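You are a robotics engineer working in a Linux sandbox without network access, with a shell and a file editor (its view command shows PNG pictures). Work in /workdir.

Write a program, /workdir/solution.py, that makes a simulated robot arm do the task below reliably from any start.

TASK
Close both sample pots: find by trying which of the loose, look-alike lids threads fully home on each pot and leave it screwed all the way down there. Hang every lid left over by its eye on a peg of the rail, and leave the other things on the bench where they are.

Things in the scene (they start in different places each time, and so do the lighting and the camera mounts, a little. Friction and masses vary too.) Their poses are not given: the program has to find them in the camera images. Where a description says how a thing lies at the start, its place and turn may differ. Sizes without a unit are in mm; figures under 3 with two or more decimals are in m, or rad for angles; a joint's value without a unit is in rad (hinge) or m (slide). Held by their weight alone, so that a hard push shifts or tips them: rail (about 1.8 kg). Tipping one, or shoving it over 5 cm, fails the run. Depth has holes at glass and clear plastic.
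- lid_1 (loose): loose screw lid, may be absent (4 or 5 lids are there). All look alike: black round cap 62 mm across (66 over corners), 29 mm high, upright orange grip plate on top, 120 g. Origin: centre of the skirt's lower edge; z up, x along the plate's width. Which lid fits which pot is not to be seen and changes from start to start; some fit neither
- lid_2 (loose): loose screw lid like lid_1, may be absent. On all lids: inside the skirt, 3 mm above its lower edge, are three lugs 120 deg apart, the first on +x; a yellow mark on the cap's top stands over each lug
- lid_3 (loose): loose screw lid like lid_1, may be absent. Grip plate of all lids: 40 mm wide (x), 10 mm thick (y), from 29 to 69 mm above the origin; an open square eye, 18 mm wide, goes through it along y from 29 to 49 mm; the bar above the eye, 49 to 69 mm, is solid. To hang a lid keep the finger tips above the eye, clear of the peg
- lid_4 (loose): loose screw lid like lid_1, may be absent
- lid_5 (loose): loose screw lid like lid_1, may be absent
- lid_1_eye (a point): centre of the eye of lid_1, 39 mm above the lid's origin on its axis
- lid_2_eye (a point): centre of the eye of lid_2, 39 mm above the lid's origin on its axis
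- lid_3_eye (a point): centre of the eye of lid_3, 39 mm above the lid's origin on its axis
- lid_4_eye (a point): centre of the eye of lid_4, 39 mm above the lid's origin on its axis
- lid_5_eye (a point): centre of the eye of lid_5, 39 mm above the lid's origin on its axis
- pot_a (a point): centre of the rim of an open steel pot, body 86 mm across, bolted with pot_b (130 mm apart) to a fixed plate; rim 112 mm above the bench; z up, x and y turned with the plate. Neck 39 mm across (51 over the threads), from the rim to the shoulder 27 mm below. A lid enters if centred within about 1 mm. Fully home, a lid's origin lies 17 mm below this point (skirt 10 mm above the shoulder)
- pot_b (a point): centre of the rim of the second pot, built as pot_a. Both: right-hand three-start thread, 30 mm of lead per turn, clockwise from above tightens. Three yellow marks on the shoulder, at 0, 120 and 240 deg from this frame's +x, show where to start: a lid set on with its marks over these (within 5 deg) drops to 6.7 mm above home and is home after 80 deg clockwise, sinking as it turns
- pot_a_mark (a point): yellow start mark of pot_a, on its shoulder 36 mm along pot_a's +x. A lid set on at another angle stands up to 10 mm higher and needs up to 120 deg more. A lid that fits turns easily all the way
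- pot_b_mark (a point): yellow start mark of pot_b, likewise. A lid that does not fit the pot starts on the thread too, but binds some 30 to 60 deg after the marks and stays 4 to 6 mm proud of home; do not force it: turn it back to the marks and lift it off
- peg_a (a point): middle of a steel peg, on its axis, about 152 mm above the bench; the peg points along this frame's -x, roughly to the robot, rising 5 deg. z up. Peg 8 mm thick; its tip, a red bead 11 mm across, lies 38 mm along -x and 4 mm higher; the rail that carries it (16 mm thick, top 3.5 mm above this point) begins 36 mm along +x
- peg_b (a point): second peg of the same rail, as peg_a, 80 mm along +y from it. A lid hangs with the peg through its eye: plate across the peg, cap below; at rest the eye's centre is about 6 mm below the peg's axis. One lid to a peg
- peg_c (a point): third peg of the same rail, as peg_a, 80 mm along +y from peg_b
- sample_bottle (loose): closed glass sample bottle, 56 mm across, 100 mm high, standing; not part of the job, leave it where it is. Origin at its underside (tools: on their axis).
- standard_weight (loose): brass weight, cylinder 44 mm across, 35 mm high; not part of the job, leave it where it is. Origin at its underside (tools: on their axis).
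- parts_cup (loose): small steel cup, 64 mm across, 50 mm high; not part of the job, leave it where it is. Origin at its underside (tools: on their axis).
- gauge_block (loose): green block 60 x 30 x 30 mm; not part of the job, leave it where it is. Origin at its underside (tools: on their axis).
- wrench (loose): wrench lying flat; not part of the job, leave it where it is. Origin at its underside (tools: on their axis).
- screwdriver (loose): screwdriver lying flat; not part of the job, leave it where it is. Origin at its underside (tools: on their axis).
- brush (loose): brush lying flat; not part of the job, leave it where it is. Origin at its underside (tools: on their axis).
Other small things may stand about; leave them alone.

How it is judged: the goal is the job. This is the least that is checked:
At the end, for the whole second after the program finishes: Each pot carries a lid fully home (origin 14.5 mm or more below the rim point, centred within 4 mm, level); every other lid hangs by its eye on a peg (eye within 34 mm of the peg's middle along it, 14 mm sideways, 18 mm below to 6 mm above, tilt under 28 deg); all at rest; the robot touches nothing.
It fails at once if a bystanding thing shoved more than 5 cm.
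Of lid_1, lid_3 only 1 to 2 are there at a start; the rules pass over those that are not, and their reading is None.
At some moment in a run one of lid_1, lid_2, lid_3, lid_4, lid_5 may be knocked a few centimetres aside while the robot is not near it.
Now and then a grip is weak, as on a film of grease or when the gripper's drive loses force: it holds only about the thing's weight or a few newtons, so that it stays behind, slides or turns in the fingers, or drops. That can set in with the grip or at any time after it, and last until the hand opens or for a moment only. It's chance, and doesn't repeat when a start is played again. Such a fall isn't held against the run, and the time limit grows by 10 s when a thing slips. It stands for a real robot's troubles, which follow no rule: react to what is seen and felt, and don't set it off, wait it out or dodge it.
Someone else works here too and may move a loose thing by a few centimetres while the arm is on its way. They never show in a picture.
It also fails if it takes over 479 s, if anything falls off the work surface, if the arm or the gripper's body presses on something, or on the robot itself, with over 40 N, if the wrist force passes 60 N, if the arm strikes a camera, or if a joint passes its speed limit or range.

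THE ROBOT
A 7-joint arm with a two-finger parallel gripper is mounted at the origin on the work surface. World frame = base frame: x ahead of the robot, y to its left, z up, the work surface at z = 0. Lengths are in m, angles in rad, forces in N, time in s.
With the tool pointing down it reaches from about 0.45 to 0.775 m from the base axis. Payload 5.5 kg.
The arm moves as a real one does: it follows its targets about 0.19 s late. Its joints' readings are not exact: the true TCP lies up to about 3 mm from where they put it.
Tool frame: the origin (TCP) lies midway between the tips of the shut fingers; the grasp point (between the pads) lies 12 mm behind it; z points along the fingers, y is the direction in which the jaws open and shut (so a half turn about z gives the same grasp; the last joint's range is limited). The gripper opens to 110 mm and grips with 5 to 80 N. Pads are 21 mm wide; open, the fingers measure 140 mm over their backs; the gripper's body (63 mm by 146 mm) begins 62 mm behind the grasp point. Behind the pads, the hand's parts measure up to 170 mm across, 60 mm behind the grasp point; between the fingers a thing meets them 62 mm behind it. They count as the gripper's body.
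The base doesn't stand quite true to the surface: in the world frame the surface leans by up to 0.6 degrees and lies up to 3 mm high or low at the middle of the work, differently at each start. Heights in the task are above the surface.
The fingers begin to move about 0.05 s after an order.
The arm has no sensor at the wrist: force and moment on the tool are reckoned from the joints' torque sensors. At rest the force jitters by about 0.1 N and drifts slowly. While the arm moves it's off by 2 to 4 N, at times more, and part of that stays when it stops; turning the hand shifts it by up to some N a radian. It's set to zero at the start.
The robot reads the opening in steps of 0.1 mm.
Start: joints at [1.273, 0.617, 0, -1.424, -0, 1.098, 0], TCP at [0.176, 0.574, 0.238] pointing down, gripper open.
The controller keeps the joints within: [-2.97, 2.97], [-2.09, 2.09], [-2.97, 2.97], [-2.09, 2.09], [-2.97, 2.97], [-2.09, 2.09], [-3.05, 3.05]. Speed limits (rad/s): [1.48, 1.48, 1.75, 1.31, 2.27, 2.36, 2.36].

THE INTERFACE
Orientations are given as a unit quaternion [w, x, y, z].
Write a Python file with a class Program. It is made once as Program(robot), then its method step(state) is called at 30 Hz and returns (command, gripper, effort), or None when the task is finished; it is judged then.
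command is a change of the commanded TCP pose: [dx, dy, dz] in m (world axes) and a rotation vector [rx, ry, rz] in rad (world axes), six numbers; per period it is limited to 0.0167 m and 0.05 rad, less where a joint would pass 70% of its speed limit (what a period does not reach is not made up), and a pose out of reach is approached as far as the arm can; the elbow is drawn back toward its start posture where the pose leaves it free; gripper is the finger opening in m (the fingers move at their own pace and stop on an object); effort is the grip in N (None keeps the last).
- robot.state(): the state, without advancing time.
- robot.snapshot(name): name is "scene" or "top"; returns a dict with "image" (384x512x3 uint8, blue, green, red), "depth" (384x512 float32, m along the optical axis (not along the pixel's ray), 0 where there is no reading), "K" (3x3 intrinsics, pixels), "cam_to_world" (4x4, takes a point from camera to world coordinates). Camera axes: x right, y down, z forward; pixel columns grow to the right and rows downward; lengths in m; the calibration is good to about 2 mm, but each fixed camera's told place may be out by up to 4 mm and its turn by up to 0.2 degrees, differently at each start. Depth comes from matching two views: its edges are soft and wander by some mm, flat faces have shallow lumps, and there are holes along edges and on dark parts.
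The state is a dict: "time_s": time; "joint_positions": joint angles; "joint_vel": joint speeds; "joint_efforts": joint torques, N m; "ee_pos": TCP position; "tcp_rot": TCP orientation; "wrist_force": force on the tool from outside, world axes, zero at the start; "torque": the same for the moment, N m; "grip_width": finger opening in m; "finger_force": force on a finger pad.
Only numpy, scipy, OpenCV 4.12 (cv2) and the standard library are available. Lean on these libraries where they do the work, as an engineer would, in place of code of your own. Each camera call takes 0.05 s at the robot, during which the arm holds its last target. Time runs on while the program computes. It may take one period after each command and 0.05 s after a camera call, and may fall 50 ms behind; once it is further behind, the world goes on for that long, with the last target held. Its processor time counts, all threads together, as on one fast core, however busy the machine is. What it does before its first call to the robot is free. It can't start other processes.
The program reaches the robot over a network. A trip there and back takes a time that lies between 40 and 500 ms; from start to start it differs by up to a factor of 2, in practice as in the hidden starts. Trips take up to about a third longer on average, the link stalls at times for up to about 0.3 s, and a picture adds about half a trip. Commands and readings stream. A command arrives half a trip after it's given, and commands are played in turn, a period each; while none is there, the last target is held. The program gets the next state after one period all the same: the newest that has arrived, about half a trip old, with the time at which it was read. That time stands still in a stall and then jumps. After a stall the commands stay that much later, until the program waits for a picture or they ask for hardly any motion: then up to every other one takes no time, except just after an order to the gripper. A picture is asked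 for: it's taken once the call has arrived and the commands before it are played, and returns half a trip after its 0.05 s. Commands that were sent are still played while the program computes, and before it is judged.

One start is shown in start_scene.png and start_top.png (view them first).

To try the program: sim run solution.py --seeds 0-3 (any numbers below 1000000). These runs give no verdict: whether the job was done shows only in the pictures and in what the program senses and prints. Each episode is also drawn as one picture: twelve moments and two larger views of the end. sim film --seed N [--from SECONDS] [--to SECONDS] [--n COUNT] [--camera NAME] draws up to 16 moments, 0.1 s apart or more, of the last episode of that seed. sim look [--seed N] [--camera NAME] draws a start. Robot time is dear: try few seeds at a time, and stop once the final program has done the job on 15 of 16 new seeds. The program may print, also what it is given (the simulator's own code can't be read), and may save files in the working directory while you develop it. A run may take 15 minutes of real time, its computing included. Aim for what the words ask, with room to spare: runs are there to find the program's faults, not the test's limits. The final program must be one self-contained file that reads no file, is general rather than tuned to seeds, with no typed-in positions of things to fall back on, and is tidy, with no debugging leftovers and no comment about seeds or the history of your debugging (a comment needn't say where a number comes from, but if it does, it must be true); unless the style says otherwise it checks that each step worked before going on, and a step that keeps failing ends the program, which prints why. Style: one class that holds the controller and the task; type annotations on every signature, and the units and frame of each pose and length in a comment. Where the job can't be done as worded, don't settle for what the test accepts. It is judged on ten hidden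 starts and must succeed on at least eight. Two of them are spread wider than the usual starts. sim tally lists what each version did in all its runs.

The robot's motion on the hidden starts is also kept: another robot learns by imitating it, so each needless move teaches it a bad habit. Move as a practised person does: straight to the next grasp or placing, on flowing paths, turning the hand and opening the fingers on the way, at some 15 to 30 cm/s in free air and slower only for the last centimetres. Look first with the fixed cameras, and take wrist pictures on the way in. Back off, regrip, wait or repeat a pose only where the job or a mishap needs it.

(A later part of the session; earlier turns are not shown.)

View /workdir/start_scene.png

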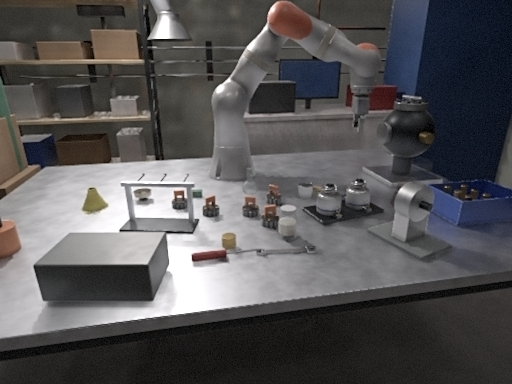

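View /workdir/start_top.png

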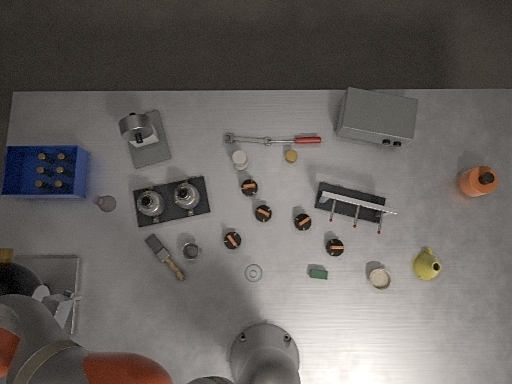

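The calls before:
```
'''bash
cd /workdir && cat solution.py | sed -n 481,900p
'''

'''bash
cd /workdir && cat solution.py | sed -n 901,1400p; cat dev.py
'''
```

```text
    The first layer is the plate, any others cover it; the search runs `reach` pixels about `near`.
    """
    corner, size = window(scene, np.vstack(layers[0]), 2)
    drawing = np.ascontiguousarray(draw(scene, layers, corner, size, 0.8)[..., 1])
    near = np.round(near).astype(int)
    scores = cv2.matchTemplate(cut(tint(scene), corner + near - reach, size + 2 * reach), drawing, cv2.TM_CCOEFF_NORMED)
    scores = ndimage.zoom(scores, (20 * reach + 1) / (2 * reach + 1), order=3)
    peak = np.array(np.unravel_index(scores.argmax(), scores.shape))[::-1]
    return peak / 10 - reach + near, float(scores.max())


def held_lid_shift(scene: Picture, backdrop: Picture, bench: Array, pose: Array, level: float, near: Array,
                   in_front: Sequence[Array]) -> Array | None:
    """Pixels by which a lid in the fingers shows beside its flat pose, `level` (m) above the bench.

    Lid and fingers are drawn over the empty backdrop and shifted, from about `near` (pixels),
    until they match the picture. Pixels on the parts `in_front` (map points, m) are left out.
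    """
    side = np.sign(own_frame(pose, scene["cam_to_world"][:3, 3])[1])
    far_finger, near_finger = (box((-0.0105, 0.0105), sorted((s * 0.005, s * 0.018)), (GRIP_HEIGHT, 0.11))
                               for s in (-side, side))
    faces = [part[part[:, 1] * side > 0] for part in PLATE_PARTS]
    layers = [[place(bench, pose, part + [0, 0, level]) for part in parts]
              for parts in ([far_finger], [CAP], [CAP[CAP[:, 2] > 0]], PLATE_PARTS, faces, [near_finger])]
    rough, match = plate_shift(scene, [layers[3], layers[5]], near, 5)
    if match < 0.55:
        return None
    corner, size = window(scene, np.vstack(layers[1] + layers[3]), 3)
    coverages = [coverage(scene, parts, corner, size) for parts in layers]
    base = np.round(rough).astype(int)
    free = draw(scene, [in_front], corner + base - near, size, 0.5)[..., 0] > 0.85
    channels = np.array([[1 / 3, 1 / 3, 1 / 3], [0, -2, 2], [-1, 1, 0]]).T  # brightness and two colour differences
    seen, behind = (cut(picture["image"], corner + base, size)[free] @ channels for picture in (scene, backdrop))

    def misfit(shifts: Array) -> Array:
        lid, fingers = shifts[:2], shifts[2:]
        moved = [cv2.warpAffine(covered, np.c_[np.eye(2), 2 * (shift - base)], covered.shape[::-1],
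                                borderMode=cv2.BORDER_REPLICATE)
                 for covered, shift in zip(coverages, (fingers, lid, lid, lid, lid, fingers))]
        sharp = overlay(moved, 0.25)
        soft = cv2.GaussianBlur(sharp, (0, 0), 0.9)  # colour is resolved less finely than brightness
        errors = [10 * (lid - fingers)]
        for channel, shares in enumerate((sharp[free], soft[free], soft[free])):
            terms = np.c_[shares, shares[:, 0] * behind[:, channel] / 50]
            errors.append(terms @ np.linalg.lstsq(terms, seen[:, channel], rcond=1e-3)[0] - seen[:, channel])
        return np.concatenate(errors)

    fits = [refine(misfit, np.tile(start, 2), np.ones(4)) for start in (rough, near)]
    return min(fits, key=lambda fit: fit[1] @ fit[1])[0][:2]


# ---------------------------------------------------------------- controller and task

class Program:
    """Runs the task as one generator of hand poses. A step that fails raises RuntimeError."""

    def __init__(self, robot: Any) -> None:
        self.robot = robot
        self.steps = self.run()
        self.state: dict[str, Any] = {}
        self.target = np.zeros(5)                 # commanded hand pose
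        self.target_turn = Rotation.identity()    # commanded orientation, tool to world
        self.opening, self.effort = 0.11, CARRY_GRIP  # m, N
        self.bench = np.zeros(3)
        self.pots, self.rail = np.zeros(3), np.zeros(3)  # flat poses
        self.clutter = np.zeros((0, 3))           # m, map: points on the other things
        self.lids: list[Lid] = []
        self.held: Lid | None = None
        self.backdrop: Picture = {}               # the scene picture from before anything was moved
        self.pot_shift, self.rail_shift = np.zeros(2), np.zeros(2)  # pixels, scene picture less map there
        self.seat_error = 0.0                     # m, felt less expected height of a set-on lid
        self.seat_known = False
        self.sight_bias = 0.0                     # m by which a well held lid shows high at the pots
        self.grip_error = 0.0                     # m by which the held lid hangs low
        # Kalman filter: world less map at MIDDLE (x, y in m), the map's scale and turn errors,
        # and how far (m) the held lid's axis lies from the TCP along the hand's yaw direction.
        self.errors = np.zeros(5)
        self.covariance = np.diag([0.0035, 0.0035, 0.004, 0.003, 0.0]) ** 2

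    def step(self, state: dict[str, Any]) -> tuple[Array, float, float] | None:
        """One control period: the change of the commanded pose, the opening and the grip."""
        first, self.state = not self.state, state
        if first:
            self.adopt_measured_pose()
        pose = next(self.steps, None)
        if pose is None:
            return None
        turn = orientation(pose)
        command = np.r_[pose[:3] - self.target[:3], (turn * self.target_turn.inv()).as_rotvec()]
        self.target, self.target_turn = pose.copy(), turn
        return command, self.opening, self.effort

    def say(self, text: str) -> None:
        print(f"{self.state['time_s']:6.1f} s  {text}")

    # ------------------------------------------------------------ the task

    def run(self) -> Steps:
        """Deal with one lid after the other, and recover when a step fails."""
        try:
            self.survey()
            mishaps = 0
            while True:
                try:
                    loose = [lid for lid in self.lids if not lid.done]
                    if loose:
                        yield from self.deal_with(min(loose, key=self.urgency))
                    elif (yield from self.confirm()):
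                        self.say("done: both pots are closed and the other lids hang on the rail")
                        return
                except RuntimeError as mishap:
                    self.say(f"mishap: {mishap}")
                    mishaps += 1
                    if mishaps > MAX_MISHAPS:
                        raise LookupError(f"steps keep failing, the last: {mishap}") from mishap
        except LookupError as reason:
            self.say(f"giving up: {reason}")

    def urgency(self, lid: Lid) -> tuple[bool, bool, float]:
        """Sort key: a lid in trouble comes first, then the nearest, and lids that are hemmed in last."""
        if lid is self.held or lid.pot is not None or lid.lost:
            return False, False, 0.0
        hemmed_in = not lid.tipped and self.plate_grasp(lid, self.obstacles(lid), 0.01) is None
        return True, hemmed_in, float(np.linalg.norm(lid.pose[:2] - self.target[:2]))

    def open_pots(self) -> list[int]:
        return [k for k in range(len(POTS)) if not any(lid.done and lid.pot == k for lid in self.lids)]

    def deal_with(self, lid: Lid) -> Steps:
        """Take a lid, try it on the open pots, and hang it up if it fits none."""
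        if lid is self.held:
            yield from self.set_down(lid)
        elif lid.tipped and not lid.lost:
            yield from self.stand_up(lid)
            raise RuntimeError("a lid had tipped over")
        if lid.lost:
            yield from self.search(lid)
            return
        rise = yield from (self.take(lid) if lid.pot is None else self.take_from_pot(lid))
        checked = False
        for pot in self.open_pots():
            if pot in lid.misfits:
                continue
            yield from self.bring_to_pot(lid, pot, rise, checked)
            yield from self.seat(lid, pot)
            if (yield from self.screw(lid, pot)):
                self.say(f"pot {pot} is closed")
                yield from self.leave(lid)
                return
            if lid.slipped:
                yield from self.regrip(lid)
            rise, checked = (yield from self.unscrew(lid, lid.seat[2] - lid.sunk)), not lid.slipped
            if lid.sunk < 0.0005:
                self.doubt(lid, "the lid did not start on the thread")
            self.say(f"the lid does not fit pot {pot}")
            lid.misfits.add(pot)
        if sum(not other.done for other in self.lids) <= len(self.open_pots()):
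            lid.misfits.clear()
            raise RuntimeError("a lid that is needed for a pot seemed not to fit")
        yield from self.hang(lid, rise)
        self.say(f"the lid hangs on peg {lid.peg}")
        yield from self.leave(lid)

    def confirm(self) -> Steps:
        """Withdraw and check that every lid is where it belongs; True if so."""
        yield from self.follow(np.array([self.target, self.target + 0.06 * UP]))
        yield from self.wait(1.0)
        scene = self.picture("scene")
        plates = ndimage.binary_dilation(orange(scene), iterations=2)
        for lid in self.lids:
            bar = project(scene, place(self.bench, lid.pose, box((-0.012, 0.012), (0, 0), (0.055, 0.063), 0.004) + [0, 0, lid.level]))
            if sample(plates, bar + (self.pot_shift if lid.peg is None else self.rail_shift), 0).mean() < 0.6:
                yield from self.stand_aside(lid.pose)
                self.look()
                break
        if all(lid.done for lid in self.lids) and self.open_pots():
            raise LookupError("no lid is left for the open pot")
        return all(lid.done for lid in self.lids)

    # ------------------------------------------------------------ seeing

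    def picture(self, camera: str) -> Picture:
        """Take a picture, and read the state that goes with it."""
        picture = self.robot.snapshot(camera)
        self.state = self.robot.state()
        return picture

    def survey(self) -> None:
        """First look: the bench, the pots, the rail and the lids."""
        top, scene = self.picture("top"), self.picture("scene")
        _, height, bench = relief(top)
        # Depth gives the slope well, but its scale error is larger than the bench's own offset.
        self.bench = (bench + relief(scene)[2]) / 2 * [1, 1, 0.25]
        self.pots = find_pots(top, self.bench, height)
        rail = find_rail(top, self.bench)
        if rail is None:
            raise LookupError("the rail is not to be seen")
        self.rail = rail
        self.look(top, scene)
        if not self.lids:
            raise LookupError("no lid is to be seen")
        self.backdrop, self.rail_shift = scene, bead_shift(scene, self.bench, self.rail)
        shifts = [self.rail_shift]
        for lid in self.lids:
            shift, match = plate_shift(scene, [[place(self.bench, lid.pose, p) for p in PLATE_PARTS]], shifts[0], 3)
            if match > 0.88:
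                shifts += [shift] * 2
        self.pot_shift = np.mean(shifts, axis=0)
        self.say(f"{len(self.lids)} lids found")

    def look(self, top: Picture | None = None, scene: Picture | None = None) -> None:
        """Bring the map up to date wherever the arm leaves the top camera a view."""
        top = top or self.picture("top")
        points, height, _ = relief(top)
        arm = ndimage.binary_opening(height > 0.21)
        hidden = ndimage.distance_transform_edt(~arm) < 8

        def in_view(spots: Array) -> Array:
            return sample(hidden.astype(np.uint8), project(top, spots), 0) == 0

        if in_view(place(self.bench, self.rail, BEADS)).all():
            rail = find_rail(top, self.bench)
            if rail is not None and 0.0015 < np.abs(place(self.bench, rail, BEADS) - place(self.bench, self.rail, BEADS)).max() < 0.07:
                self.say("the rail has shifted")
                self.rail = rail
        blobs = plate_blobs(top, hidden)
        unseen = []
        for lid in self.lids:
            if lid is self.held or lid.done and lid.peg is None:
                continue
            visible = in_view(place(self.bench, lid.pose, rings(0.04, [lid.level + 0.05]))).all()
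            if lid.done and (not visible or self.peg_is_laden(top, height, lid.peg)):
                continue
            same = [i for i, blob in enumerate(blobs)
                    if lid.pixel is not None and np.linalg.norm(blob.mean(axis=0) - lid.pixel) < 0.8]
            if same and not lid.lost:
                blobs.pop(same[0])
                continue
            unseen.append(lid)
            if visible:
                lid.lost, lid.done, lid.pot, lid.peg = True, False, None, None
        for blob in blobs:
            new = self.recognise(top, height, blob)
            if new is not None and in_view(place(self.bench, new.pose, rings(0.035, [new.level + CAP_TOP]))).all():
                self.enter(new, unseen)
        fresh = [lid for lid in self.lids if not (lid.done or lid.lost or lid.tipped) and lid.patch is None]
        if fresh:
            scene = scene or self.picture("scene")
            for lid in fresh:
                self.remember(scene, lid)

        tall = points[ndimage.binary_opening((height > 0.014) & ~hidden, np.ones((2, 2)))]
        tall = tall[(tall[:, 0] > 0.2) & (np.hypot(tall[:, 0], tall[:, 1]) < 0.95)]
        known = np.all(np.abs(own_frame(self.pots, tall)) < POT_PLATE[:2] + 0.005, axis=1)
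        known |= np.all(np.abs(own_frame(self.rail, tall) - [0.065, 0]) < [0.09, 0.14], axis=1)
        for spot in [lid.pose for lid in self.lids] + [self.target]:
            known |= np.linalg.norm(tall[:, :2] - spot[:2], axis=1) < 0.047
        columns = np.vstack([tall[~known] * [1, 1, share] for share in (1.0, 0.65, 0.3)])
        columns = np.unique(np.round(columns[columns[:, 2] > 0.008] / 0.01), axis=0) * 0.01
        self.clutter = np.vstack([self.clutter[~in_view(self.clutter)], columns])

    def peg_is_laden(self, top: Picture, height: Array, peg: int) -> bool:
        """Whether the heights (m) in the top picture show a cap hanging under a peg."""
        beside = box((0.015, 0.05), (0.012, 0.024), (0, 0), 0.004)
        points = np.vstack([beside, beside * [1, -1, 1]]) + [0, BEADS[peg, 1], HUNG_LEVEL + CAP_TOP]
        return bool(np.mean(sample(height, project(top, place(self.bench, self.rail, points)), 0) > 0.1) > 0.3)

    def recognise(self, top: Picture, height: Array, blob: Array) -> Lid | None:
        """The lid that an orange patch belongs to: standing, tipped over, on a pot or on a peg."""
        pixel = blob.mean(axis=0)
        spot = locate(top, self.bench, pixel, 0.06)
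        if spot[0] < 0.15 or not 0.33 < np.linalg.norm(spot) < 0.86:
            return None
        # pose: flat pose; level: m of its origin above the bench; pot, peg: what it is on;
        # pixel, patch: its looks in the top and scene cameras; misfits: the pots it failed on.
        lid = Lid(pose=None, level=0.0, pot=None, peg=None, pixel=pixel, patch=None, misfits=set(),
                  tipped=False, lost=False, done=False, doubted=False)
        raised = locate(top, self.bench, pixel, 0.165)
        for peg in range(len(BEADS)):
            if (np.all(np.abs(own_frame(self.rail, raised) - [HUNG, BEADS[peg, 1]]) < [0.04, 0.015])
                    and self.peg_is_laden(top, height, peg)):
                taken = any(other.peg == peg for other in self.lids)
                self.note_hung(lid, peg)
                return None if taken else lid
        for pot in range(len(POTS)):
            if np.linalg.norm(own_frame(self.pots, raised) - POTS[pot, :2]) < 0.02:
                if pot not in self.open_pots():
                    return None
                lid.level, lid.pot = POTS[pot, 2] - SEAT_DEPTH, pot
        if lid.pot is None and (np.all(np.abs(own_frame(self.pots, spot)) < POT_PLATE[:2])
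                                or np.all(np.abs(own_frame(self.rail, spot) - RAIL_FOOT[0]) < RAIL_FOOT[1])):
            lid.level = POT_PLATE[2]
        lid.pose, unexplained, colours = upright_lid(top, self.bench, blob, lid.level)
        upright = dark_cap(colours[1], colours[-1])
        if lid.pot is None and any(other.lost for other in self.lids) and (unexplained > 0.42 or not upright):
            pose, rival, colours = tipped_lid(top, self.bench, blob)
            if dark_cap(colours[3], colours[1]) and (rival < unexplained or not upright):
                lid.pose, lid.tipped = pose, True
        return lid if upright or lid.tipped else None

    def enter(self, new: Lid, unseen: list[Lid]) -> None:
        """Enter a sighting: as the nearest known lid not seen in its place, or else as a new one."""
        def distance(lid: Lid) -> float:
            return float(np.linalg.norm(lid.pose[:2] - new.pose[:2]))

        known = min([lid for lid in unseen if lid.lost or distance(lid) < 0.12], key=distance, default=None)
        if known is None:
            self.lids.append(new)
            return
        if distance(known) > 0.004:
            self.say(f"a lid is {distance(known) * 1e3:.0f} mm from where it was" + ", tipped over" * new.tipped)
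        unseen[:] = [lid for lid in unseen if lid is not known]
        vars(known).update(vars(new), misfits=known.misfits, doubted=known.doubted)

    def free_of_others(self, scene: Picture, lid: Lid, corner: Array, size: Array) -> Array:
        """Mask of the pixels of a window in the scene camera that show no other lid's plate."""
        plates = [place(self.bench, other.pose, PLATE * [1.4, 3, 1] + [0, 0, other.level + dz])
                  for other in self.lids if other is not lid for dz in (-0.01, 0.01)]
        return draw(scene, [plates], corner, size, 0.8)[..., 0] > 0.9

    def remember(self, scene: Picture, lid: Lid) -> None:
        """Keep the look of a lid's plate in the scene camera."""
        corner, size = window(scene, place(self.bench, lid.pose, PLATE + [0, 0, lid.level]), 3)
        lid.patch = corner, size, self.free_of_others(scene, lid, corner, size), cut(tint(scene), corner, size)

    def check_unmoved(self, lid: Lid) -> bool:
        """Just before a grasp, make sure the lid is still there; False if the scene camera cannot tell."""
        if lid.patch is None:
            return False
        corner, size, own, before = lid.patch
        scene = self.picture("scene")
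        own = own & self.free_of_others(scene, lid, corner, size)
        if np.sum(before[own] > 0.12) < 10:
            return False
        now = tint(scene)
        likeness = [np.corrcoef(before[own], cut(now, corner + shift, size)[own])[0, 1]
                    for shift in ((0, 0), (0, 3), (0, -3), (3, 0), (-3, 0))]
        if not likeness[0] > max(0.85, *likeness[1:]):
            lid.lost = True
            raise RuntimeError("the lid has been moved")
        return True

    def sight_held_lid(self, lid: Lid, shift: Array, in_front: Sequence[Array]) -> Steps:
        """Take a scene picture: where the held lid is, less where it should be, or None if it does not show.

        `shift` is that camera's offset (pixels) from the map at this place. Returns the sideways
        direction (x, y) of its view, and the differences (m) that way and upward.
        """
        yield from self.wait(0.25)
        scene = self.picture("scene")
        self.check_hold()
        hand = self.measured_pose()
        axis = hand[:2] - self.aim_terms(hand, hand[3]) @ self.errors
        level = hand[2] - GRIP_HEIGHT - self.grip_error - bench_height(self.bench, axis)
        pose = np.r_[axis + level * self.bench[:2], hand[3]]
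        seen = held_lid_shift(scene, self.backdrop, self.bench, pose, level, shift, in_front)
        if seen is None:
            self.doubt(lid, "the lid does not show in the hand as it should")
            return None
        eye = place(self.bench, pose, [0, 0, level + EYE])
        sideways = np.r_[heading(azimuth(eye - scene["cam_to_world"][:3, 3]) - np.pi / 2), 0]
        rates = np.column_stack([project(scene, eye + 1e-3 * d) - project(scene, eye) for d in (sideways, UP[:3])])
        aside, above = np.linalg.solve(rates, seen - shift) * 1e-3
        if abs(aside) > 0.012 or abs(above - self.grip_error) > 0.009:
            self.grip_error -= above
            self.doubt(lid, "the lid sits badly in the hand")
            self.grip_error += above
        return sideways[:2], aside, above

    def doubt(self, lid: Lid, reason: str) -> None:
        """Fail the step on a doubtful sign, once for each lid; after that its feel has to decide."""
        if not lid.doubted:
            lid.doubted = True
            raise RuntimeError(reason)

    def stand_aside(self, spot: Array, angle: float = 0.75) -> Steps:
        """Swing the arm out of the top camera's view of a spot (m, map) by an angle about the base."""
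        here = azimuth(self.target)
        if abs(here - azimuth(spot)) < angle:
            options = [a for a in (azimuth(spot) - angle, azimuth(spot) + angle) if abs(a) < 1.25]
            there = min(options, key=lambda a: abs(a - here))
            yield from self.travel(np.r_[0.53 * heading(there), 0.24, self.target[3] + there - here, 0], 0.02)
        yield from self.wait(0.3)

    def search(self, lid: Lid) -> Steps:
        """Look for a lid that is not where it was: there first, then over the whole bench."""
        yield from self.stand_aside(lid.pose)
        self.look()
        for side in sorted((-1.2, 1.2), key=lambda a: abs(a - azimuth(self.target))):
            if lid.lost:
                yield from self.travel(np.r_[0.53 * heading(side), 0.24, side, 0], 0.02)
                yield from self.wait(0.3)
                self.look()
        if lid.lost:
            raise LookupError("a lid is nowhere to be seen")

    # ------------------------------------------------------------ map and world

    @staticmethod
    def offset_terms(spot: Array) -> Array:
        """The matrix (2 x 5) that turns the estimated errors into world less map (m) at a spot."""
        x, y = spot[:2] - MIDDLE
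        return np.array([[1, 0, x, -y, 0], [0, 1, y, x, 0]])

    def aim_terms(self, spot: Array, yaw: float) -> Array:
        """The same for the TCP less the spot, with the held lid's axis on the spot."""
        return self.offset_terms(spot) - np.outer(heading(yaw), np.eye(5)[4])

    def aim(self, point: Array, yaw: float) -> Array:
        """The hand pose that puts the held lid's origin at a map point (m)."""
        xy = point[:2] + self.aim_terms(point, yaw) @ self.errors - GRIP_HEIGHT * self.bench[:2]
        return np.r_[xy, point[2] + GRIP_HEIGHT + self.grip_error, yaw, 0]

    def learn(self, hand: Array, spot: Array, directions: Array, spread: float) -> None:
        """Kalman update: at this hand pose the lid's axis was on a map spot, to `spread` (m)."""
        terms = directions @ self.aim_terms(spot, hand[3])
        surprise = directions @ (hand[:2] - spot[:2]) - terms @ self.errors
        gain = self.covariance @ terms.T @ np.linalg.inv(terms @ self.covariance @ terms.T + spread**2 * np.eye(len(terms)))
        self.errors = self.errors + gain @ surprise
        self.covariance = self.covariance - gain @ terms @ self.covariance
```

```text

    def note_grip(self, lid: Lid, spread: float) -> None:
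        """The jaws centre a lid across its plate; along it the map's error there stays in the grip."""
        carry_over = np.eye(5)
        carry_over[4] = heading(self.target[3]) @ self.offset_terms(lid.pose)
        self.covariance = carry_over @ self.covariance @ carry_over.T + np.diag([0.0005, 0.0005, 0, 0, spread]) ** 2
        self.errors[4], self.grip_error, self.held = 0.0, 0.0, lid

    def obstacles(self, skip: Lid | None = None) -> Array:
        """Points (m, world) on everything the hand has to keep clear of."""
        lids = [place(self.bench, lid.pose, (TIPPED_POINTS if lid.tipped else LID_POINTS) + [0, 0, lid.level])
                for lid in self.lids if lid is not skip and lid is not self.held]
        points = np.vstack([self.clutter, place(self.bench, self.pots, POT_POINTS),
                            place(self.bench, self.rail, RAIL_POINTS), *lids])
        return points + [*self.errors[:2], 0]

    # ------------------------------------------------------------ moving

    def measured_pose(self) -> Array:
        """The hand pose last read, with its yaw unwrapped by the joints."""
        joints = self.state["joint_positions"]
        tool = Rotation.from_quat(self.state["tcp_rot"], scalar_first=True).as_matrix()
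        yaw = azimuth(tool[:, 1]) - np.pi / 2
        rough = joints[0] - joints[6]
        tilt = np.arctan2(-tool[:2, 2] @ heading(yaw), -tool[2, 2])
        return np.r_[self.state["ee_pos"], rough + wrap(yaw - rough), tilt]

    def adopt_measured_pose(self) -> None:
        self.target = self.measured_pose()
        self.target_turn = Rotation.from_quat(self.state["tcp_rot"], scalar_first=True)

    def wrench(self) -> Array:
        """Force (N) and moment about the TCP (N m) on the tool, world axes."""
        force = np.asarray(self.state["wrist_force"])
        return np.r_[force, self.state["torque"] - np.cross(SENSOR_LEVER, force)]

    def wait(self, seconds: float) -> Steps:
        for _ in range(round(seconds / DT)):
            yield self.target

    def settle(self) -> Steps:
        """Wait in free air until the arm has arrived; returns the wrench it reads there."""
        readings = []
        for _ in range(round(2.5 / DT)):
            self.check_hold()
            if np.linalg.norm((self.measured_pose() - self.target) * METRIC) < 0.0004:
                readings.append(self.wrench())
                if len(readings) == 3:
                    return np.mean(readings, axis=0)
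            yield self.target
        self.adopt_measured_pose()
        raise RuntimeError("the arm did not reach its target")

    def check_hold(self) -> None:
        """Notice when the fingers have shut on nothing."""
        if self.held is not None and self.state["grip_width"] < 0.006:
            lid, self.held, self.opening = self.held, None, 0.05
            lid.lost, lid.pose, lid.level, lid.pot = True, np.r_[self.state["ee_pos"][:2], 0], 0.0, None
            raise RuntimeError("the lid is not in the hand")

    def follow(self, path: Array, speed: float = SPEED, zones: tuple[float, float] = (0.0, 0.0),
               limit: float = 28.0) -> Steps:
        """Move along a path of hand poses; go back along it if the force passes the limit (N)."""
        poses = timed(path, speed, *zones)
        for i, pose in enumerate(poses):
            self.check_hold()
            if np.linalg.norm(self.state["wrist_force"]) > limit and i > 0:
                touched = np.linalg.norm(poses[:i, :3] - self.state["ee_pos"], axis=1).argmin()
                yield from poses[max(0, touched - 8):i][::-1]
                raise RuntimeError("the hand ran into something")
            yield pose

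    def creep(self, goal: Array, lead: float, resisted: Callable[[], bool], patience: float) -> Steps:
        """Feel the way to a hand pose, at most `lead` (m) ahead of the arm.

        Returns None on arrival, or how far (m) the arm got if it was resisted for `patience` (s).
        """
        start = self.target
        length = np.linalg.norm(goal - start)
        direction, sent, struck = (goal - start) / length, 0.0, 0.0
        for _ in range(round(10 / DT)):
            self.check_hold()
            reached = (self.measured_pose() - start)[:3] @ direction[:3]
            struck = struck + DT if resisted() and reached > 0 else max(0.0, struck - 2 * DT)
            if struck > patience:
                break
            if reached > length:
                return None
            sent = max(sent, min(sent + 0.028 * DT, reached + lead))
            yield start + sent * direction
        return reached

    def wrist_gives(self) -> bool:
        """Whether the hand is pushed askew: this shows a light sideways push better than the force does."""
        error = Rotation.from_quat(self.state["tcp_rot"], scalar_first=True) * self.target_turn.inv()
        return bool(np.linalg.norm(error.as_rotvec()[:2]) > 0.00029)

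    def plan(self, start: Array, goal: Array) -> Array:
        """The lowest flowing arch between two hand poses that keeps clear of everything."""
        obstacles = self.obstacles()
        load = None if self.held is None else GRIP_HEIGHT + self.grip_error + 0.008
        at_ends = [clearance(end + np.outer(np.linspace(0, 0.12, 7), UP), obstacles, self.opening, load).min()
                   for end in (start, goal)]  # near its ends the path may be as tight as they are
        chord = goal[:2] - start[:2]
        middle = (start[:2] + goal[:2]) / 2
        inner = min(0.49, np.linalg.norm(start[:2]), np.linalg.norm(goal[:2])) + min(0.02, 0.1 * np.linalg.norm(chord))
        bulge = middle * max(0.0, inner / np.linalg.norm(middle) - 1)  # round the base, not across it
        styles = [(lift, radius, early) for lift in np.arange(0.015, 0.2, 0.02)
                  for radius, early in ((0.25, True), (0.07, True), (0.025, False))]
        for lift, radius, early in sorted(styles, key=lambda s: s[0] + 0.001 / s[1]):
            corners = np.array([start, start, goal, goal])
            corners[1:3, 2] = max(start[2], goal[2]) + lift
            if early:
                run = np.cumsum(np.linalg.norm(np.diff(corners[:, :3], axis=0), axis=1))
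                corners[1:, 3:] = start[3:] + np.outer(run / run[-1], goal[3:] - start[3:])
            path = resample(rounded(corners, radius), 0.002)
            share = (path[:, :2] - start[:2]) @ chord / (chord @ chord + 1e-9)
            path[:, :2] += np.outer(np.sin(np.pi * share) ** 2, bulge)
            probes = resample(path, 0.015)
            from_ends = np.linalg.norm(probes[:, None, :2] - [start[:2], goal[:2]], axis=2)
            wanted = np.minimum((at_ends + 0.25 * from_ends - 0.004).min(axis=1), 0.02)
            if np.all(clearance(probes, obstacles, self.opening, load) >= wanted):
                return path
        raise RuntimeError("there is no clear path")

    def travel(self, goal: Array, rise: float, drop: float = 0.0) -> Steps:
        """Rise straight by `rise` (m), cross to above the goal pose, and come straight down `drop` (m)."""
        arch = self.plan(self.target + rise * UP, goal + drop * UP)
        yield from self.follow(np.vstack([self.target, arch, goal]), zones=(min(rise, 0.012), min(drop, 0.008)))

    def nearest_yaw(self, spot: Array, yaw: float, period: float, turn: float = 0.0) -> float:
        """The yaw, modulo the period, least turned from now that leaves the wrist `turn` clockwise."""
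        options = self.target[3] + wrap(yaw - self.target[3], period) + period * np.arange(-3, 4)
        wrist = azimuth(spot) - options
        options = options[(wrist > -JOINT_RANGE[6]) & (wrist + turn < JOINT_RANGE[6])]
        return float(options[np.abs(options - self.target[3]).argmin()])

    # ------------------------------------------------------------ taking and leaving lids

    def over(self, lid: Lid, height: float, yaw: float) -> Array:
        """The hand pose with the TCP on a lid's axis, `height` (m) above its origin."""
        point = place(self.bench, lid.pose, [0, 0, lid.level + height])
        return np.r_[point[:2] + self.offset_terms(point) @ self.errors, point[2], yaw, 0]

    def plate_grasp(self, lid: Lid, obstacles: Array, margin: float,
                    skews: Sequence[float] = (0, 0.2, -0.2, 0.4, -0.4)) -> tuple[Array, float] | None:
        """A grasp of the plate from above with `margin` (m) of room: hand pose and opening (m).

        The hand may stand askew (rad) to the plate, since the shutting jaws turn the lid square.
        """
        for skew, opening in product(skews, (0.07, 0.045)):
            grasp = self.over(lid, GRIP_HEIGHT, self.nearest_yaw(lid.pose, lid.pose[2] + skew, np.pi))
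            descent = grasp + np.outer(np.linspace(0, 0.1, 6), UP)
            if reachable(descent).all() and clearance(descent, obstacles, opening).min() > margin:
                return grasp, opening
        return None

    def take(self, lid: Lid) -> Steps:
        """Grasp a lid on the bench by its plate; returns how far (m) to lift it straight up."""
        obstacles = self.obstacles(lid)
        hemmed_in = self.plate_grasp(lid, obstacles, 0.01) is None
        if hemmed_in:
            yield from self.pull_out(lid)
        grasp, opening = self.plate_grasp(lid, obstacles, 0.01)
        if hemmed_in:
            yield from self.travel(grasp, 0.03, 0.025)
        else:
            self.opening = opening
            yield from self.travel(grasp + 0.04 * UP, 0.022)
            if not self.check_unmoved(lid):
                yield from self.feel_past_top(lid, grasp)
            yield from self.follow(np.array([self.target, grasp]), 0.12, (0.0, 0.015))
        yield from self.shut()
        self.note_grip(lid, 0.002 if hemmed_in else 0.0007 + 0.004 * abs(wrap(lid.pose[2] - grasp[3], np.pi)))
        lid.half_turn = np.pi * round((lid.pose[2] - grasp[3]) / np.pi)  # lid's yaw less the hand's
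        return 0.015

    def feel_past_top(self, lid: Lid, grasp: Array) -> Steps:
        """Lower the finger tips gently past the top of a plate that may have been moved unseen."""
        top = grasp + (PLATE_TOP - GRIP_HEIGHT) * UP
        yield from self.follow(np.array([self.target, top + 0.003 * UP]), 0.12, (0.0, 0.005))
        zero = self.wrench()[2]
        if (yield from self.creep(top - 0.003 * UP, 0.002, lambda: self.wrench()[2] - zero > 10, 0.05)) is not None:
            yield from self.follow(np.array([self.target, top + 0.02 * UP]), 0.12, limit=60)
            lid.lost = True
            raise RuntimeError("a finger landed on the lid")

    def shut(self) -> Steps:
        yield from self.wait(0.25)
        self.opening, self.effort = 0.0, CARRY_GRIP
        yield from self.wait(0.3)

    def release(self, opening: float = 0.035) -> Steps:
        self.held, self.opening = None, opening
        yield from self.wait(0.2)

    def cap_grasp(self, lid: Lid, centre: float, yaws: Array, tilts: Array) -> tuple[Array, Array]:
        """A clear grasp of the cap, `centre` (m) above the lid's level, and the hand pose before it.

        The tilts are tried in their order; of the yaws, the one with the most room is taken.
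        """
        obstacles = self.obstacles(lid)
        for tilt in tilts:
            options = []
            for yaw, way_in in product(yaws, (0.06, 0.09)):
                grasp = self.over(lid, centre, self.nearest_yaw(lid.pose, yaw, np.pi))
                grasp[4] = tilt * np.cos(grasp[3] - yaw)
                grasp = backed(grasp, -0.008)
                before = backed(grasp, way_in)
                probes = np.vstack([np.linspace(grasp, before, 4), before + np.outer([0.04, 0.08, 0.12], UP)])
                if reachable(probes).all():
                    options.append((clearance(probes, obstacles, CAP_OPENING).min(), grasp, before))
            room, grasp, before = max(options, key=lambda option: option[0], default=(0.0, None, None))
            if room > 0.009:
                return grasp, before
        raise LookupError("a lid lies where the hand cannot reach it")

    def take_by_cap(self, lid: Lid, grasp: Array, before: Array) -> Steps:
        """Move in along the fingers and shut them on the cap."""
        self.opening = CAP_OPENING
        yield from self.travel(before, 0.022)
        self.check_unmoved(lid)
        yield from self.follow(np.array([self.target, grasp]), 0.12, (0.0, 0.03))
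        yield from self.shut()
        self.held, lid.pixel, lid.patch = lid, None, None

    def pull_out(self, lid: Lid) -> Steps:
        """Move a lid out of a tight place, holding it by the cap with the hand leaning away."""
        grasp, before = self.cap_grasp(lid, 0.021, np.radians(np.arange(0, 360, 15)), np.radians([0, 10, 18, 26, 34]))
        obstacles = self.obstacles(lid)
        for spare, distance, direction in product((0.018, 0.011), (0.04, 0.06, 0.08, 0.11, 0.15, 0.2),
                                                  np.radians(np.arange(0, 360, 20))):
            move = distance * heading(direction)
            slide = np.linspace(grasp, grasp + [*move, 0, 0, 0], 8) + 0.006 * UP
            room = clearance(slide, obstacles, CAP_OPENING, 0.014)
            moved = Lid(pose=lid.pose + [*move, 0], level=0.0)
            if (room[-1] > spare - 0.003 and room.min() > min(0.008, room[0] - 0.001) and reachable(slide).all()
                    and self.plate_grasp(moved, obstacles, spare)):
                break
        else:
            raise LookupError("there is no room to pull a lid out to")
        self.say("pulling a lid out of a tight place")
        yield from self.take_by_cap(lid, grasp, before)
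        yield from self.follow(rounded([grasp, slide[0], slide[-1], slide[-1] - (0.005 + lid.level) * UP], 0.01), 0.12)
        yield from self.wait(0.25)
        self.check_hold()
        lid.pose, lid.level = moved.pose, 0.0
        yield from self.release(CAP_OPENING)

    def free_place(self, poses: Array, load: float) -> Array:
        """Of these hand poses for putting the held lid down, the nearest with room to withdraw."""
        obstacles = self.obstacles()
        poses = poses[reachable(poses)]
        for pose in poses[np.argsort(np.linalg.norm((poses - self.target) * METRIC, axis=1))]:
            probes = np.array([pose, backed(pose, 0.08), pose + 0.06 * UP, backed(pose, 0.08) + 0.08 * UP])
            upright = pose * [1, 1, 0, 1, 0] + GRIP_HEIGHT * UP
            if (reachable(probes).all() and clearance(probes, obstacles, CAP_OPENING, load).min() > 0.02
                    and clearance(upright[None], obstacles, CAP_OPENING, GRIP_HEIGHT)[0] > 0.035):
                return pose
        raise LookupError("there is no room to put a lid down")

    def places(self, height: float, yaws: Sequence[float], tilt: float) -> Array:
        """Hand poses over the work area, the TCP `height` (m) up, with yaws from the line to the base."""
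        poses = np.array([[*(reach * heading(angle)), height, angle + yaw, tilt] for reach, angle, yaw
< truncated lines 265-292 >
... goal = self.free_place(self.places(TIPPED_CENTRE - 0.003, yaws, toward_plate * np.radians(45)), 0.03)
            goal[4] = grasp[4]
        yield from self.travel(goal, 0.05, 0.05)
        yield from self.wait(0.3)
        yield from self.abandon(lid, CAP_OPENING)
        yield from self.follow(np.array([goal, backed(goal, 0.08)]), 0.15)

    def abandon(self, lid: Lid, opening: float) -> Steps:
        """Open the fingers (m) on a lid that will have to be looked for."""
        lid.pose, lid.lost = np.r_[self.target[:2], self.target[3]], True
        lid.level = max(0.0, self.target[2] - GRIP_HEIGHT - 0.005)
        yield from self.release(opening)

    def leave(self, lid: Lid) -> Steps:
        """Let go of a lid that is in its place, and look for changes while the fingers open."""
        lid.done, lid.pixel = True, None
        yield from self.release()
        if not all(other.done for other in self.lids):
            self.look()

    # ------------------------------------------------------------ at the pots

    def rim(self, pot: int, above: float) -> Array:
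        """The map point (m) this far above the centre of a pot's rim."""
        return place(self.bench, self.pots, POTS[pot] + [0, 0, above + self.seat_error])

    def bring_to_pot(self, lid: Lid, pot: int, rise: float, checked: bool) -> Steps:
        """Carry the lid to just above a pot, marks over marks, checking it in the hand if need be."""
        yaw = self.nearest_yaw(self.rim(pot, 0), self.pots[2] + RUN_UP - lid.half_turn, 2 * np.pi / 3, FULL_TURN)
        entry = 0.0 if self.seat_known else 0.0015
        if checked:
            yield from self.travel(self.aim(self.rim(pot, entry), yaw), rise, 0.012)
            return
        yield from self.travel(self.aim(self.rim(pot, 0.02), yaw), rise)
        sight = yield from self.sight_held_lid(lid, self.pot_shift, [])
        if sight is not None:
            sideways, aside, above = sight
            if not self.seat_known:
                self.sight_bias = above
            elif abs(above - self.sight_bias) > 0.0022:
                self.grip_error -= above - self.sight_bias
            hand = self.measured_pose()
            self.learn(hand, hand[:2] - self.aim_terms(hand, yaw) @ self.errors + aside * sideways, sideways[None], 0.002)
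        yield from self.follow(np.array([self.target, self.aim(self.rim(pot, entry), yaw)]), 0.08, (0.0, 0.006))

    def give_way(self, hand: Array, load: Array) -> Array:
        """Where (x, y in m, world) the hand should be so as not to press the lid against the neck."""
        push = np.array([-load[4], load[3]])  # N m, pointing to where the lid wants to go
        size = np.linalg.norm(push) + 1e-9
        return hand[:2] + push / size * 0.003 * max(0.0, size - 0.08 - 0.015 * max(load[2], 0))

    @staticmethod
    def press(hand: Array, force: float, wanted: float) -> float:
        """The commanded z (m, world) that turns the felt upward force (N) into the wanted one."""
        return hand[2] + force / LID_STIFFNESS - wanted / PRESS_STIFFNESS

    def seat(self, lid: Lid, pot: int) -> Steps:
        """Feel the lid over the neck and down onto the threads.

        The command never runs far ahead of the pose last read, which bounds the force however
        slow the link is. A lid that lands off centre is borne on the side where the pot's axis
        is, so it is slid that way.
        """
        self.effort = FIRM_GRIP
        zero = yield from self.settle()
        rim_z = self.aim(self.rim(pot, 0), 0)[2]
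        start, load, borne, trail = self.target.copy(), np.zeros(6), 0, []
        for _ in range(round(14 / DT)):
            self.check_hold()
            hand, pose = self.measured_pose(), self.target.copy()
            load += 0.5 * (self.wrench() - zero - load)
            depth = rim_z - hand[2] - load[2] / LID_STIFFNESS
            borne = borne + 1 if load[2] > 4 else 0
            push = np.array([-load[4], load[3]])
            even = np.linalg.norm(push) < 0.05 + 0.025 * load[2]
            if borne > 2 and (depth > SEAT_DEPTH - 0.001 or depth > SEAT_DEPTH - 0.003 and even):
                break
            if depth > SEAT_DEPTH + 0.005:
                yield from self.lose_on_pot(lid, "the lid slid in the fingers")
            floor = self.press(hand, load[2], 11.0) if borne else hand[2] - 0.0018
            pose[2] = max(pose[2] - 0.005 * DT, floor)
            support = push - 0.05 * load[:2]
            if borne > 4 and depth < SEAT_DEPTH - 0.003 and np.linalg.norm(support) > 0.008 * load[2]:
                goal = hand[:2] + 0.0016 * support / np.linalg.norm(support)
            else:
                goal = self.give_way(hand, load)
                goal = pose[:2] if np.allclose(goal, hand[:2]) else goal
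            pose[:2] += (goal - pose[:2]) * min(1.0, 0.005 * DT / (np.linalg.norm(goal - pose[:2]) + 1e-9))
            trail.append(hand[:3])
            stuck = borne > 45 and np.linalg.norm(trail[-45] - hand[:3]) < 0.0007
            if stuck or np.linalg.norm(pose[:2] - start[:2]) > 0.018:
                break
            yield pose
        if not (borne > 2 and depth > SEAT_DEPTH - 0.003):
            yield from self.follow(np.array([self.target, np.r_[self.target[:2], rim_z + 0.02, start[3:]]]), 0.05, limit=50)
            if not self.seat_known and depth > SEAT_DEPTH / 2:
                self.seat_error += (SEAT_DEPTH - depth) / 2
            raise RuntimeError("the lid does not go onto the pot")
        self.learn(hand, self.rim(pot, 0.04), np.eye(2), 0.001)
        if self.seat_known:
            self.grip_error += SEAT_DEPTH - depth
        else:
            self.seat_error += SEAT_DEPTH - depth
        self.seat_known = True
        lid.seat, lid.zero = np.r_[hand[:2], rim_z - depth, start[3:]], zero  # hand pose and wrench

    def screw(self, lid: Lid, pot: int) -> Steps:
        """Turn the lid clockwise while it sinks; if it gets home, nip it up and return True."""
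        load, least_lag, travel = np.zeros(6), 0.0, HOME_DEPTH - SEAT_DEPTH
        for _ in range(round(12 / DT)):
            self.check_hold()
            hand, pose = self.measured_pose(), self.target.copy()
            load += 0.5 * (self.wrench() - lid.zero - load)
            turned = lid.seat[3] - hand[3]
            sunk = lid.seat[2] - hand[2] - load[2] / LID_STIFFNESS
            lag = PITCH * turned - sunk  # m by which the lid stands above the thread's line
            least_lag = min(least_lag, lag)
            tight = self.state["grip_width"] > 0.0105  # the plate prises the jaws apart
            home = sunk > travel - 0.0022 and turned > RUN_UP + np.radians(88)
            if lag < -0.0025 or self.state["finger_force"] < 8:
                yield from self.lose_on_pot(lid, "the lid slipped while it was turned")
            if home and (tight or turned > FULL_TURN - 0.02):
                self.learn(hand, self.rim(pot, 0.04), np.eye(2), 0.0012)
                lid.pose = np.r_[self.rim(pot, 0)[:2], hand[3]]
                lid.pot, lid.level = pot, POTS[pot, 2] - HOME_DEPTH
                return True
            if tight or sunk < travel - 0.0022 and lag - least_lag > 0.0012:
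                self.learn(hand, self.rim(pot, 0.04), np.eye(2), 0.0015)
                lid.sunk, lid.slipped = sunk, least_lag < -0.0009
                return False
            if home:
                self.effort = CARRY_GRIP
            pose[3] = max(pose[3] - 0.55 * DT, hand[3] - 0.35, lid.seat[3] - FULL_TURN)
            ahead = PITCH * (hand[3] - pose[3]) * np.clip((22 - load[2]) / 10, 0, 1)
            pose[2] = max(self.press(hand, load[2], 6.0) - min(ahead, max(travel - sunk, 0)), pose[2] - 0.005 * DT)
            pose[:2] -= self.errors[4] * (heading(pose[3]) - heading(self.target[3]))
            pose[:2] += (self.give_way(hand, load) - hand[:2]) * 1.5 * DT
            yield pose
        yield from self.lose_on_pot(lid, "the lid neither sinks nor binds")

    def regrip(self, lid: Lid) -> Steps:
        """The fingers have slid down the plate of a bound lid: take it again at the right height."""
        self.say("the grip slipped, taking the lid again")
        self.opening, lid.sunk = 0.025, 0.0018
        yield from self.wait(0.15)
        higher = np.r_[self.target[:2], lid.seat[2] - lid.sunk, min(self.target[3] + 0.5, lid.seat[3]), 0]
        yield from self.follow(np.array([self.target, higher]), 0.1, limit=50)
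        yield from self.shut()

    def unscrew(self, lid: Lid, level: float) -> Steps:
        """Turn the lid back from the TCP's unloaded z (m, world); returns the straight lift (m)."""
        self.effort, end = CARRY_GRIP, lid.seat + 0.0006 * UP
        eased = self.target + 0.1 * (end - self.target)
        eased[2] = level
        share = np.clip((end[2] - level) / (PITCH * abs(end[3] - eased[3]) + 1e-6), 0.01, 0.99)
        on_thread = end + share * (eased - end)  # up to here the lid turns in the thread's slack
        on_thread[2] = level
        yield from self.follow(np.array([self.target, eased, on_thread, end]), 0.2, limit=50)
        yield from self.wait(0.15)
        return SEAT_DEPTH + 0.012

    def lose_on_pot(self, lid: Lid, reason: str) -> Steps:
        """Let go of a lid that has slipped on a pot, so that it is taken afresh."""
        yield from self.abandon(lid, 0.05)
        raise RuntimeError(reason)

    def take_from_pot(self, lid: Lid) -> Steps:
        """Grasp a lid that was left on a pot and turn it back; returns the straight lift (m)."""
        turned = (self.pots[2] + RUN_UP - lid.pose[2] + 0.25) % (2 * np.pi / 3) - 0.25
        lid.pose[:2] = place(self.bench, self.pots, POTS[lid.pot] * [1, 1, 0])[:2]
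        lid.level = POTS[lid.pot, 2] + self.seat_error - min(SEAT_DEPTH + PITCH * turned / 2, HOME_DEPTH)
        yaw = self.nearest_yaw(lid.pose, lid.pose[2] + turned, np.pi, turned) - turned
        self.opening = 0.05
        yield from self.travel(self.over(lid, GRIP_HEIGHT, yaw), 0.022, 0.03)
        yield from self.shut()
        self.note_grip(lid, 0.001)
        lid.half_turn, lid.pot = np.pi * round((lid.pose[2] - yaw) / np.pi), None
        lid.seat = self.target + [0, 0, PITCH * turned, turned, 0]
        return (yield from self.unscrew(lid, self.target[2]))

    # ------------------------------------------------------------ at the rail

    def on_peg(self, peg: int, along: float, yaw: float) -> Array:
        """The hand pose with the lid's eye on a peg's axis, `along` (m) past the bead."""
        return self.aim(place(self.bench, self.rail, BEADS[peg] + along * PEG_AXIS - [0, 0, EYE]), yaw)

    def note_hung(self, lid: Lid, peg: int) -> None:
        lid.peg, lid.level, lid.done, lid.pixel = peg, HUNG_LEVEL, True, None
        lid.pose = np.r_[place(self.bench, self.rail, [HUNG, BEADS[peg, 1], 0])[:2], self.rail[2] + np.pi / 2]

    def free_peg(self, yaw: float) -> int:
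        """The free peg within reach that is least in the way of the lids still on the bench."""
        free = [peg for peg in range(len(BEADS)) if not any(lid.peg == peg for lid in self.lids)]
        if not free:
            raise LookupError("no peg is free")
        loose = [lid.pose[:2] for lid in self.lids if not lid.done and lid is not self.held]

        def merit(peg: int) -> tuple[bool, float]:
            start = self.on_peg(peg, STAND_OFF, yaw)
            return bool(reachable(start[None])[0]), min([0.15] + [np.linalg.norm(start[:2] - spot) for spot in loose])

        return max(free, key=merit)

    def hang(self, lid: Lid, rise: float) -> Steps:
        """Thread the lid's eye onto a peg. The rail gives way easily, so a push on it ends the try."""
        trim = np.zeros(2)  # m along the plate and upward, after a miss
        for retry in ((0.004, 0), (-0.004, 0), (0, 0.004), (0, 0)):
            yaw = self.nearest_yaw(self.rail, self.rail[2] + np.pi / 2, np.pi)
            peg = self.free_peg(yaw)
import sys,pickle,os,time,traceback;sys.path.insert(0,'/workdir')
import numpy as np, solution as S
class Rob:
    def __init__(s,r,p): s.r=r;s.p=p
    def snapshot(s,n):
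        x=s.r.snapshot(n);s.p.pics.append((n,s.p.state['time_s'],s.p.target.copy(),x));return x
    def state(s): return s.r.state()
class Program(S.Program):
    def __init__(s,r):
        s.log=[];s.pics=[];super().__init__(Rob(r,s));np.set_printoptions(precision=1,suppress=True,linewidth=170)
    def tag(s):
        g=s.steps;n=[]
        while hasattr(g,'gi_code'): n.append(g.gi_code.co_name);g=g.gi_yieldfrom
        return n[2] if len(n)>2 else n[-1]
    def step(s,st):
        try: r=super().step(st)
        except Exception: print(traceback.format_exc());r=None
        s.log.append((s.tag(),s.target.copy(),st))
        if r is None or st['time_s']>470:
            k=f'{len(os.listdir("runs"))}_{int(s.pots[0]*1e3)}';pickle.dump((s.log,s.pics),open(f'runs/{k}.pkl','wb'));print('log',k);return None
        return r
    def sight_held_lid(s,*a):
        e=yield from super().sight_held_lid(*a);s.say(f'   sight {None if e is None else np.array(e[1:])*1e3} grip_error {s.grip_error*1e3:.1f}');return e
    def peg_is_laden(s,top,height,peg):
        b=S.box((0.015, 0.05), (0.012, 0.024), (0, 0), 0.004);pts=np.vstack([b,b*[1,-1,1]])+[0,S.BEADS[peg,1],S.HUNG_LEVEL+S.CAP_TOP]
        h=S.sample(height,S.project(top,S.place(s.bench,s.rail,pts)),0);r=super().peg_is_laden(top,height,peg)
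        if (peg,s.state['time_s'])!=getattr(s,'lp',0): s.say(f'   laden {peg} {np.mean(h>.1):.2f} holes {np.mean(h==0):.2f}')
        s.lp=(peg,s.state['time_s']);return r
    def seat(s,lid,pot):
        t=s.state['time_s'];a=s.target.copy();yield from super().seat(lid,pot)
        s.say(f"   seated in {s.state['time_s']-t:.1f} moved {(lid.seat-a)[:3]*1e3} errors {s.errors*1e3} seat_error {s.seat_error*1e3:.1f} grip_error {s.grip_error*1e3:.1f}")
    def screw(s,lid,pot):
        n=len(s.log);r=yield from super().screw(lid,pot);h=s.measured_pose()
        L=[]
        for _,_,st in s.log[n:]:
            M=S.Rotation.from_quat(st['tcp_rot'],scalar_first=True).as_matrix();tu=S.wrap(lid.seat[3]-S.azimuth(M[:,1])+np.pi/2);su=lid.seat[2]-st['ee_pos'][2]-(st['wrist_force'][2]-lid.zero[2])/37e3
            if su<.0049: L.append(S.PITCH*tu-su)
        L=np.array(L)*1e3;s.say(f'   lag rise {(L-np.minimum.accumulate(np.minimum(L,0))).max():.2f} min {L.min():.2f}')
        w=s.wrench()-lid.zero
        s.say(f"   turned {(lid.seat[3]-h[3])*57.3:.0f} sunk {(lid.seat[2]-h[2]-w[2]/37e3)*1e3:.1f} dxy {(h-lid.seat)[:2]*1e3} F {w[:3]} width {s.state['grip_width']*1e3:.1f}");return r
    def check_unmoved(s,lid):
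        n=len(s.pics);r='moved'
        try: r=super().check_unmoved(lid);return r
        finally:
            if len(s.pics)>n:
                c,z,o,b=lid.patch;sc=s.pics[-1][3];o=o&s.free_of_others(sc,lid,c,z);s.say(f"   unmoved {r} {np.corrcoef(b[o],S.cut(S.tint(sc),c,z)[o])[0,1]:.2f} n {(b[o]>.12).sum()}")
```

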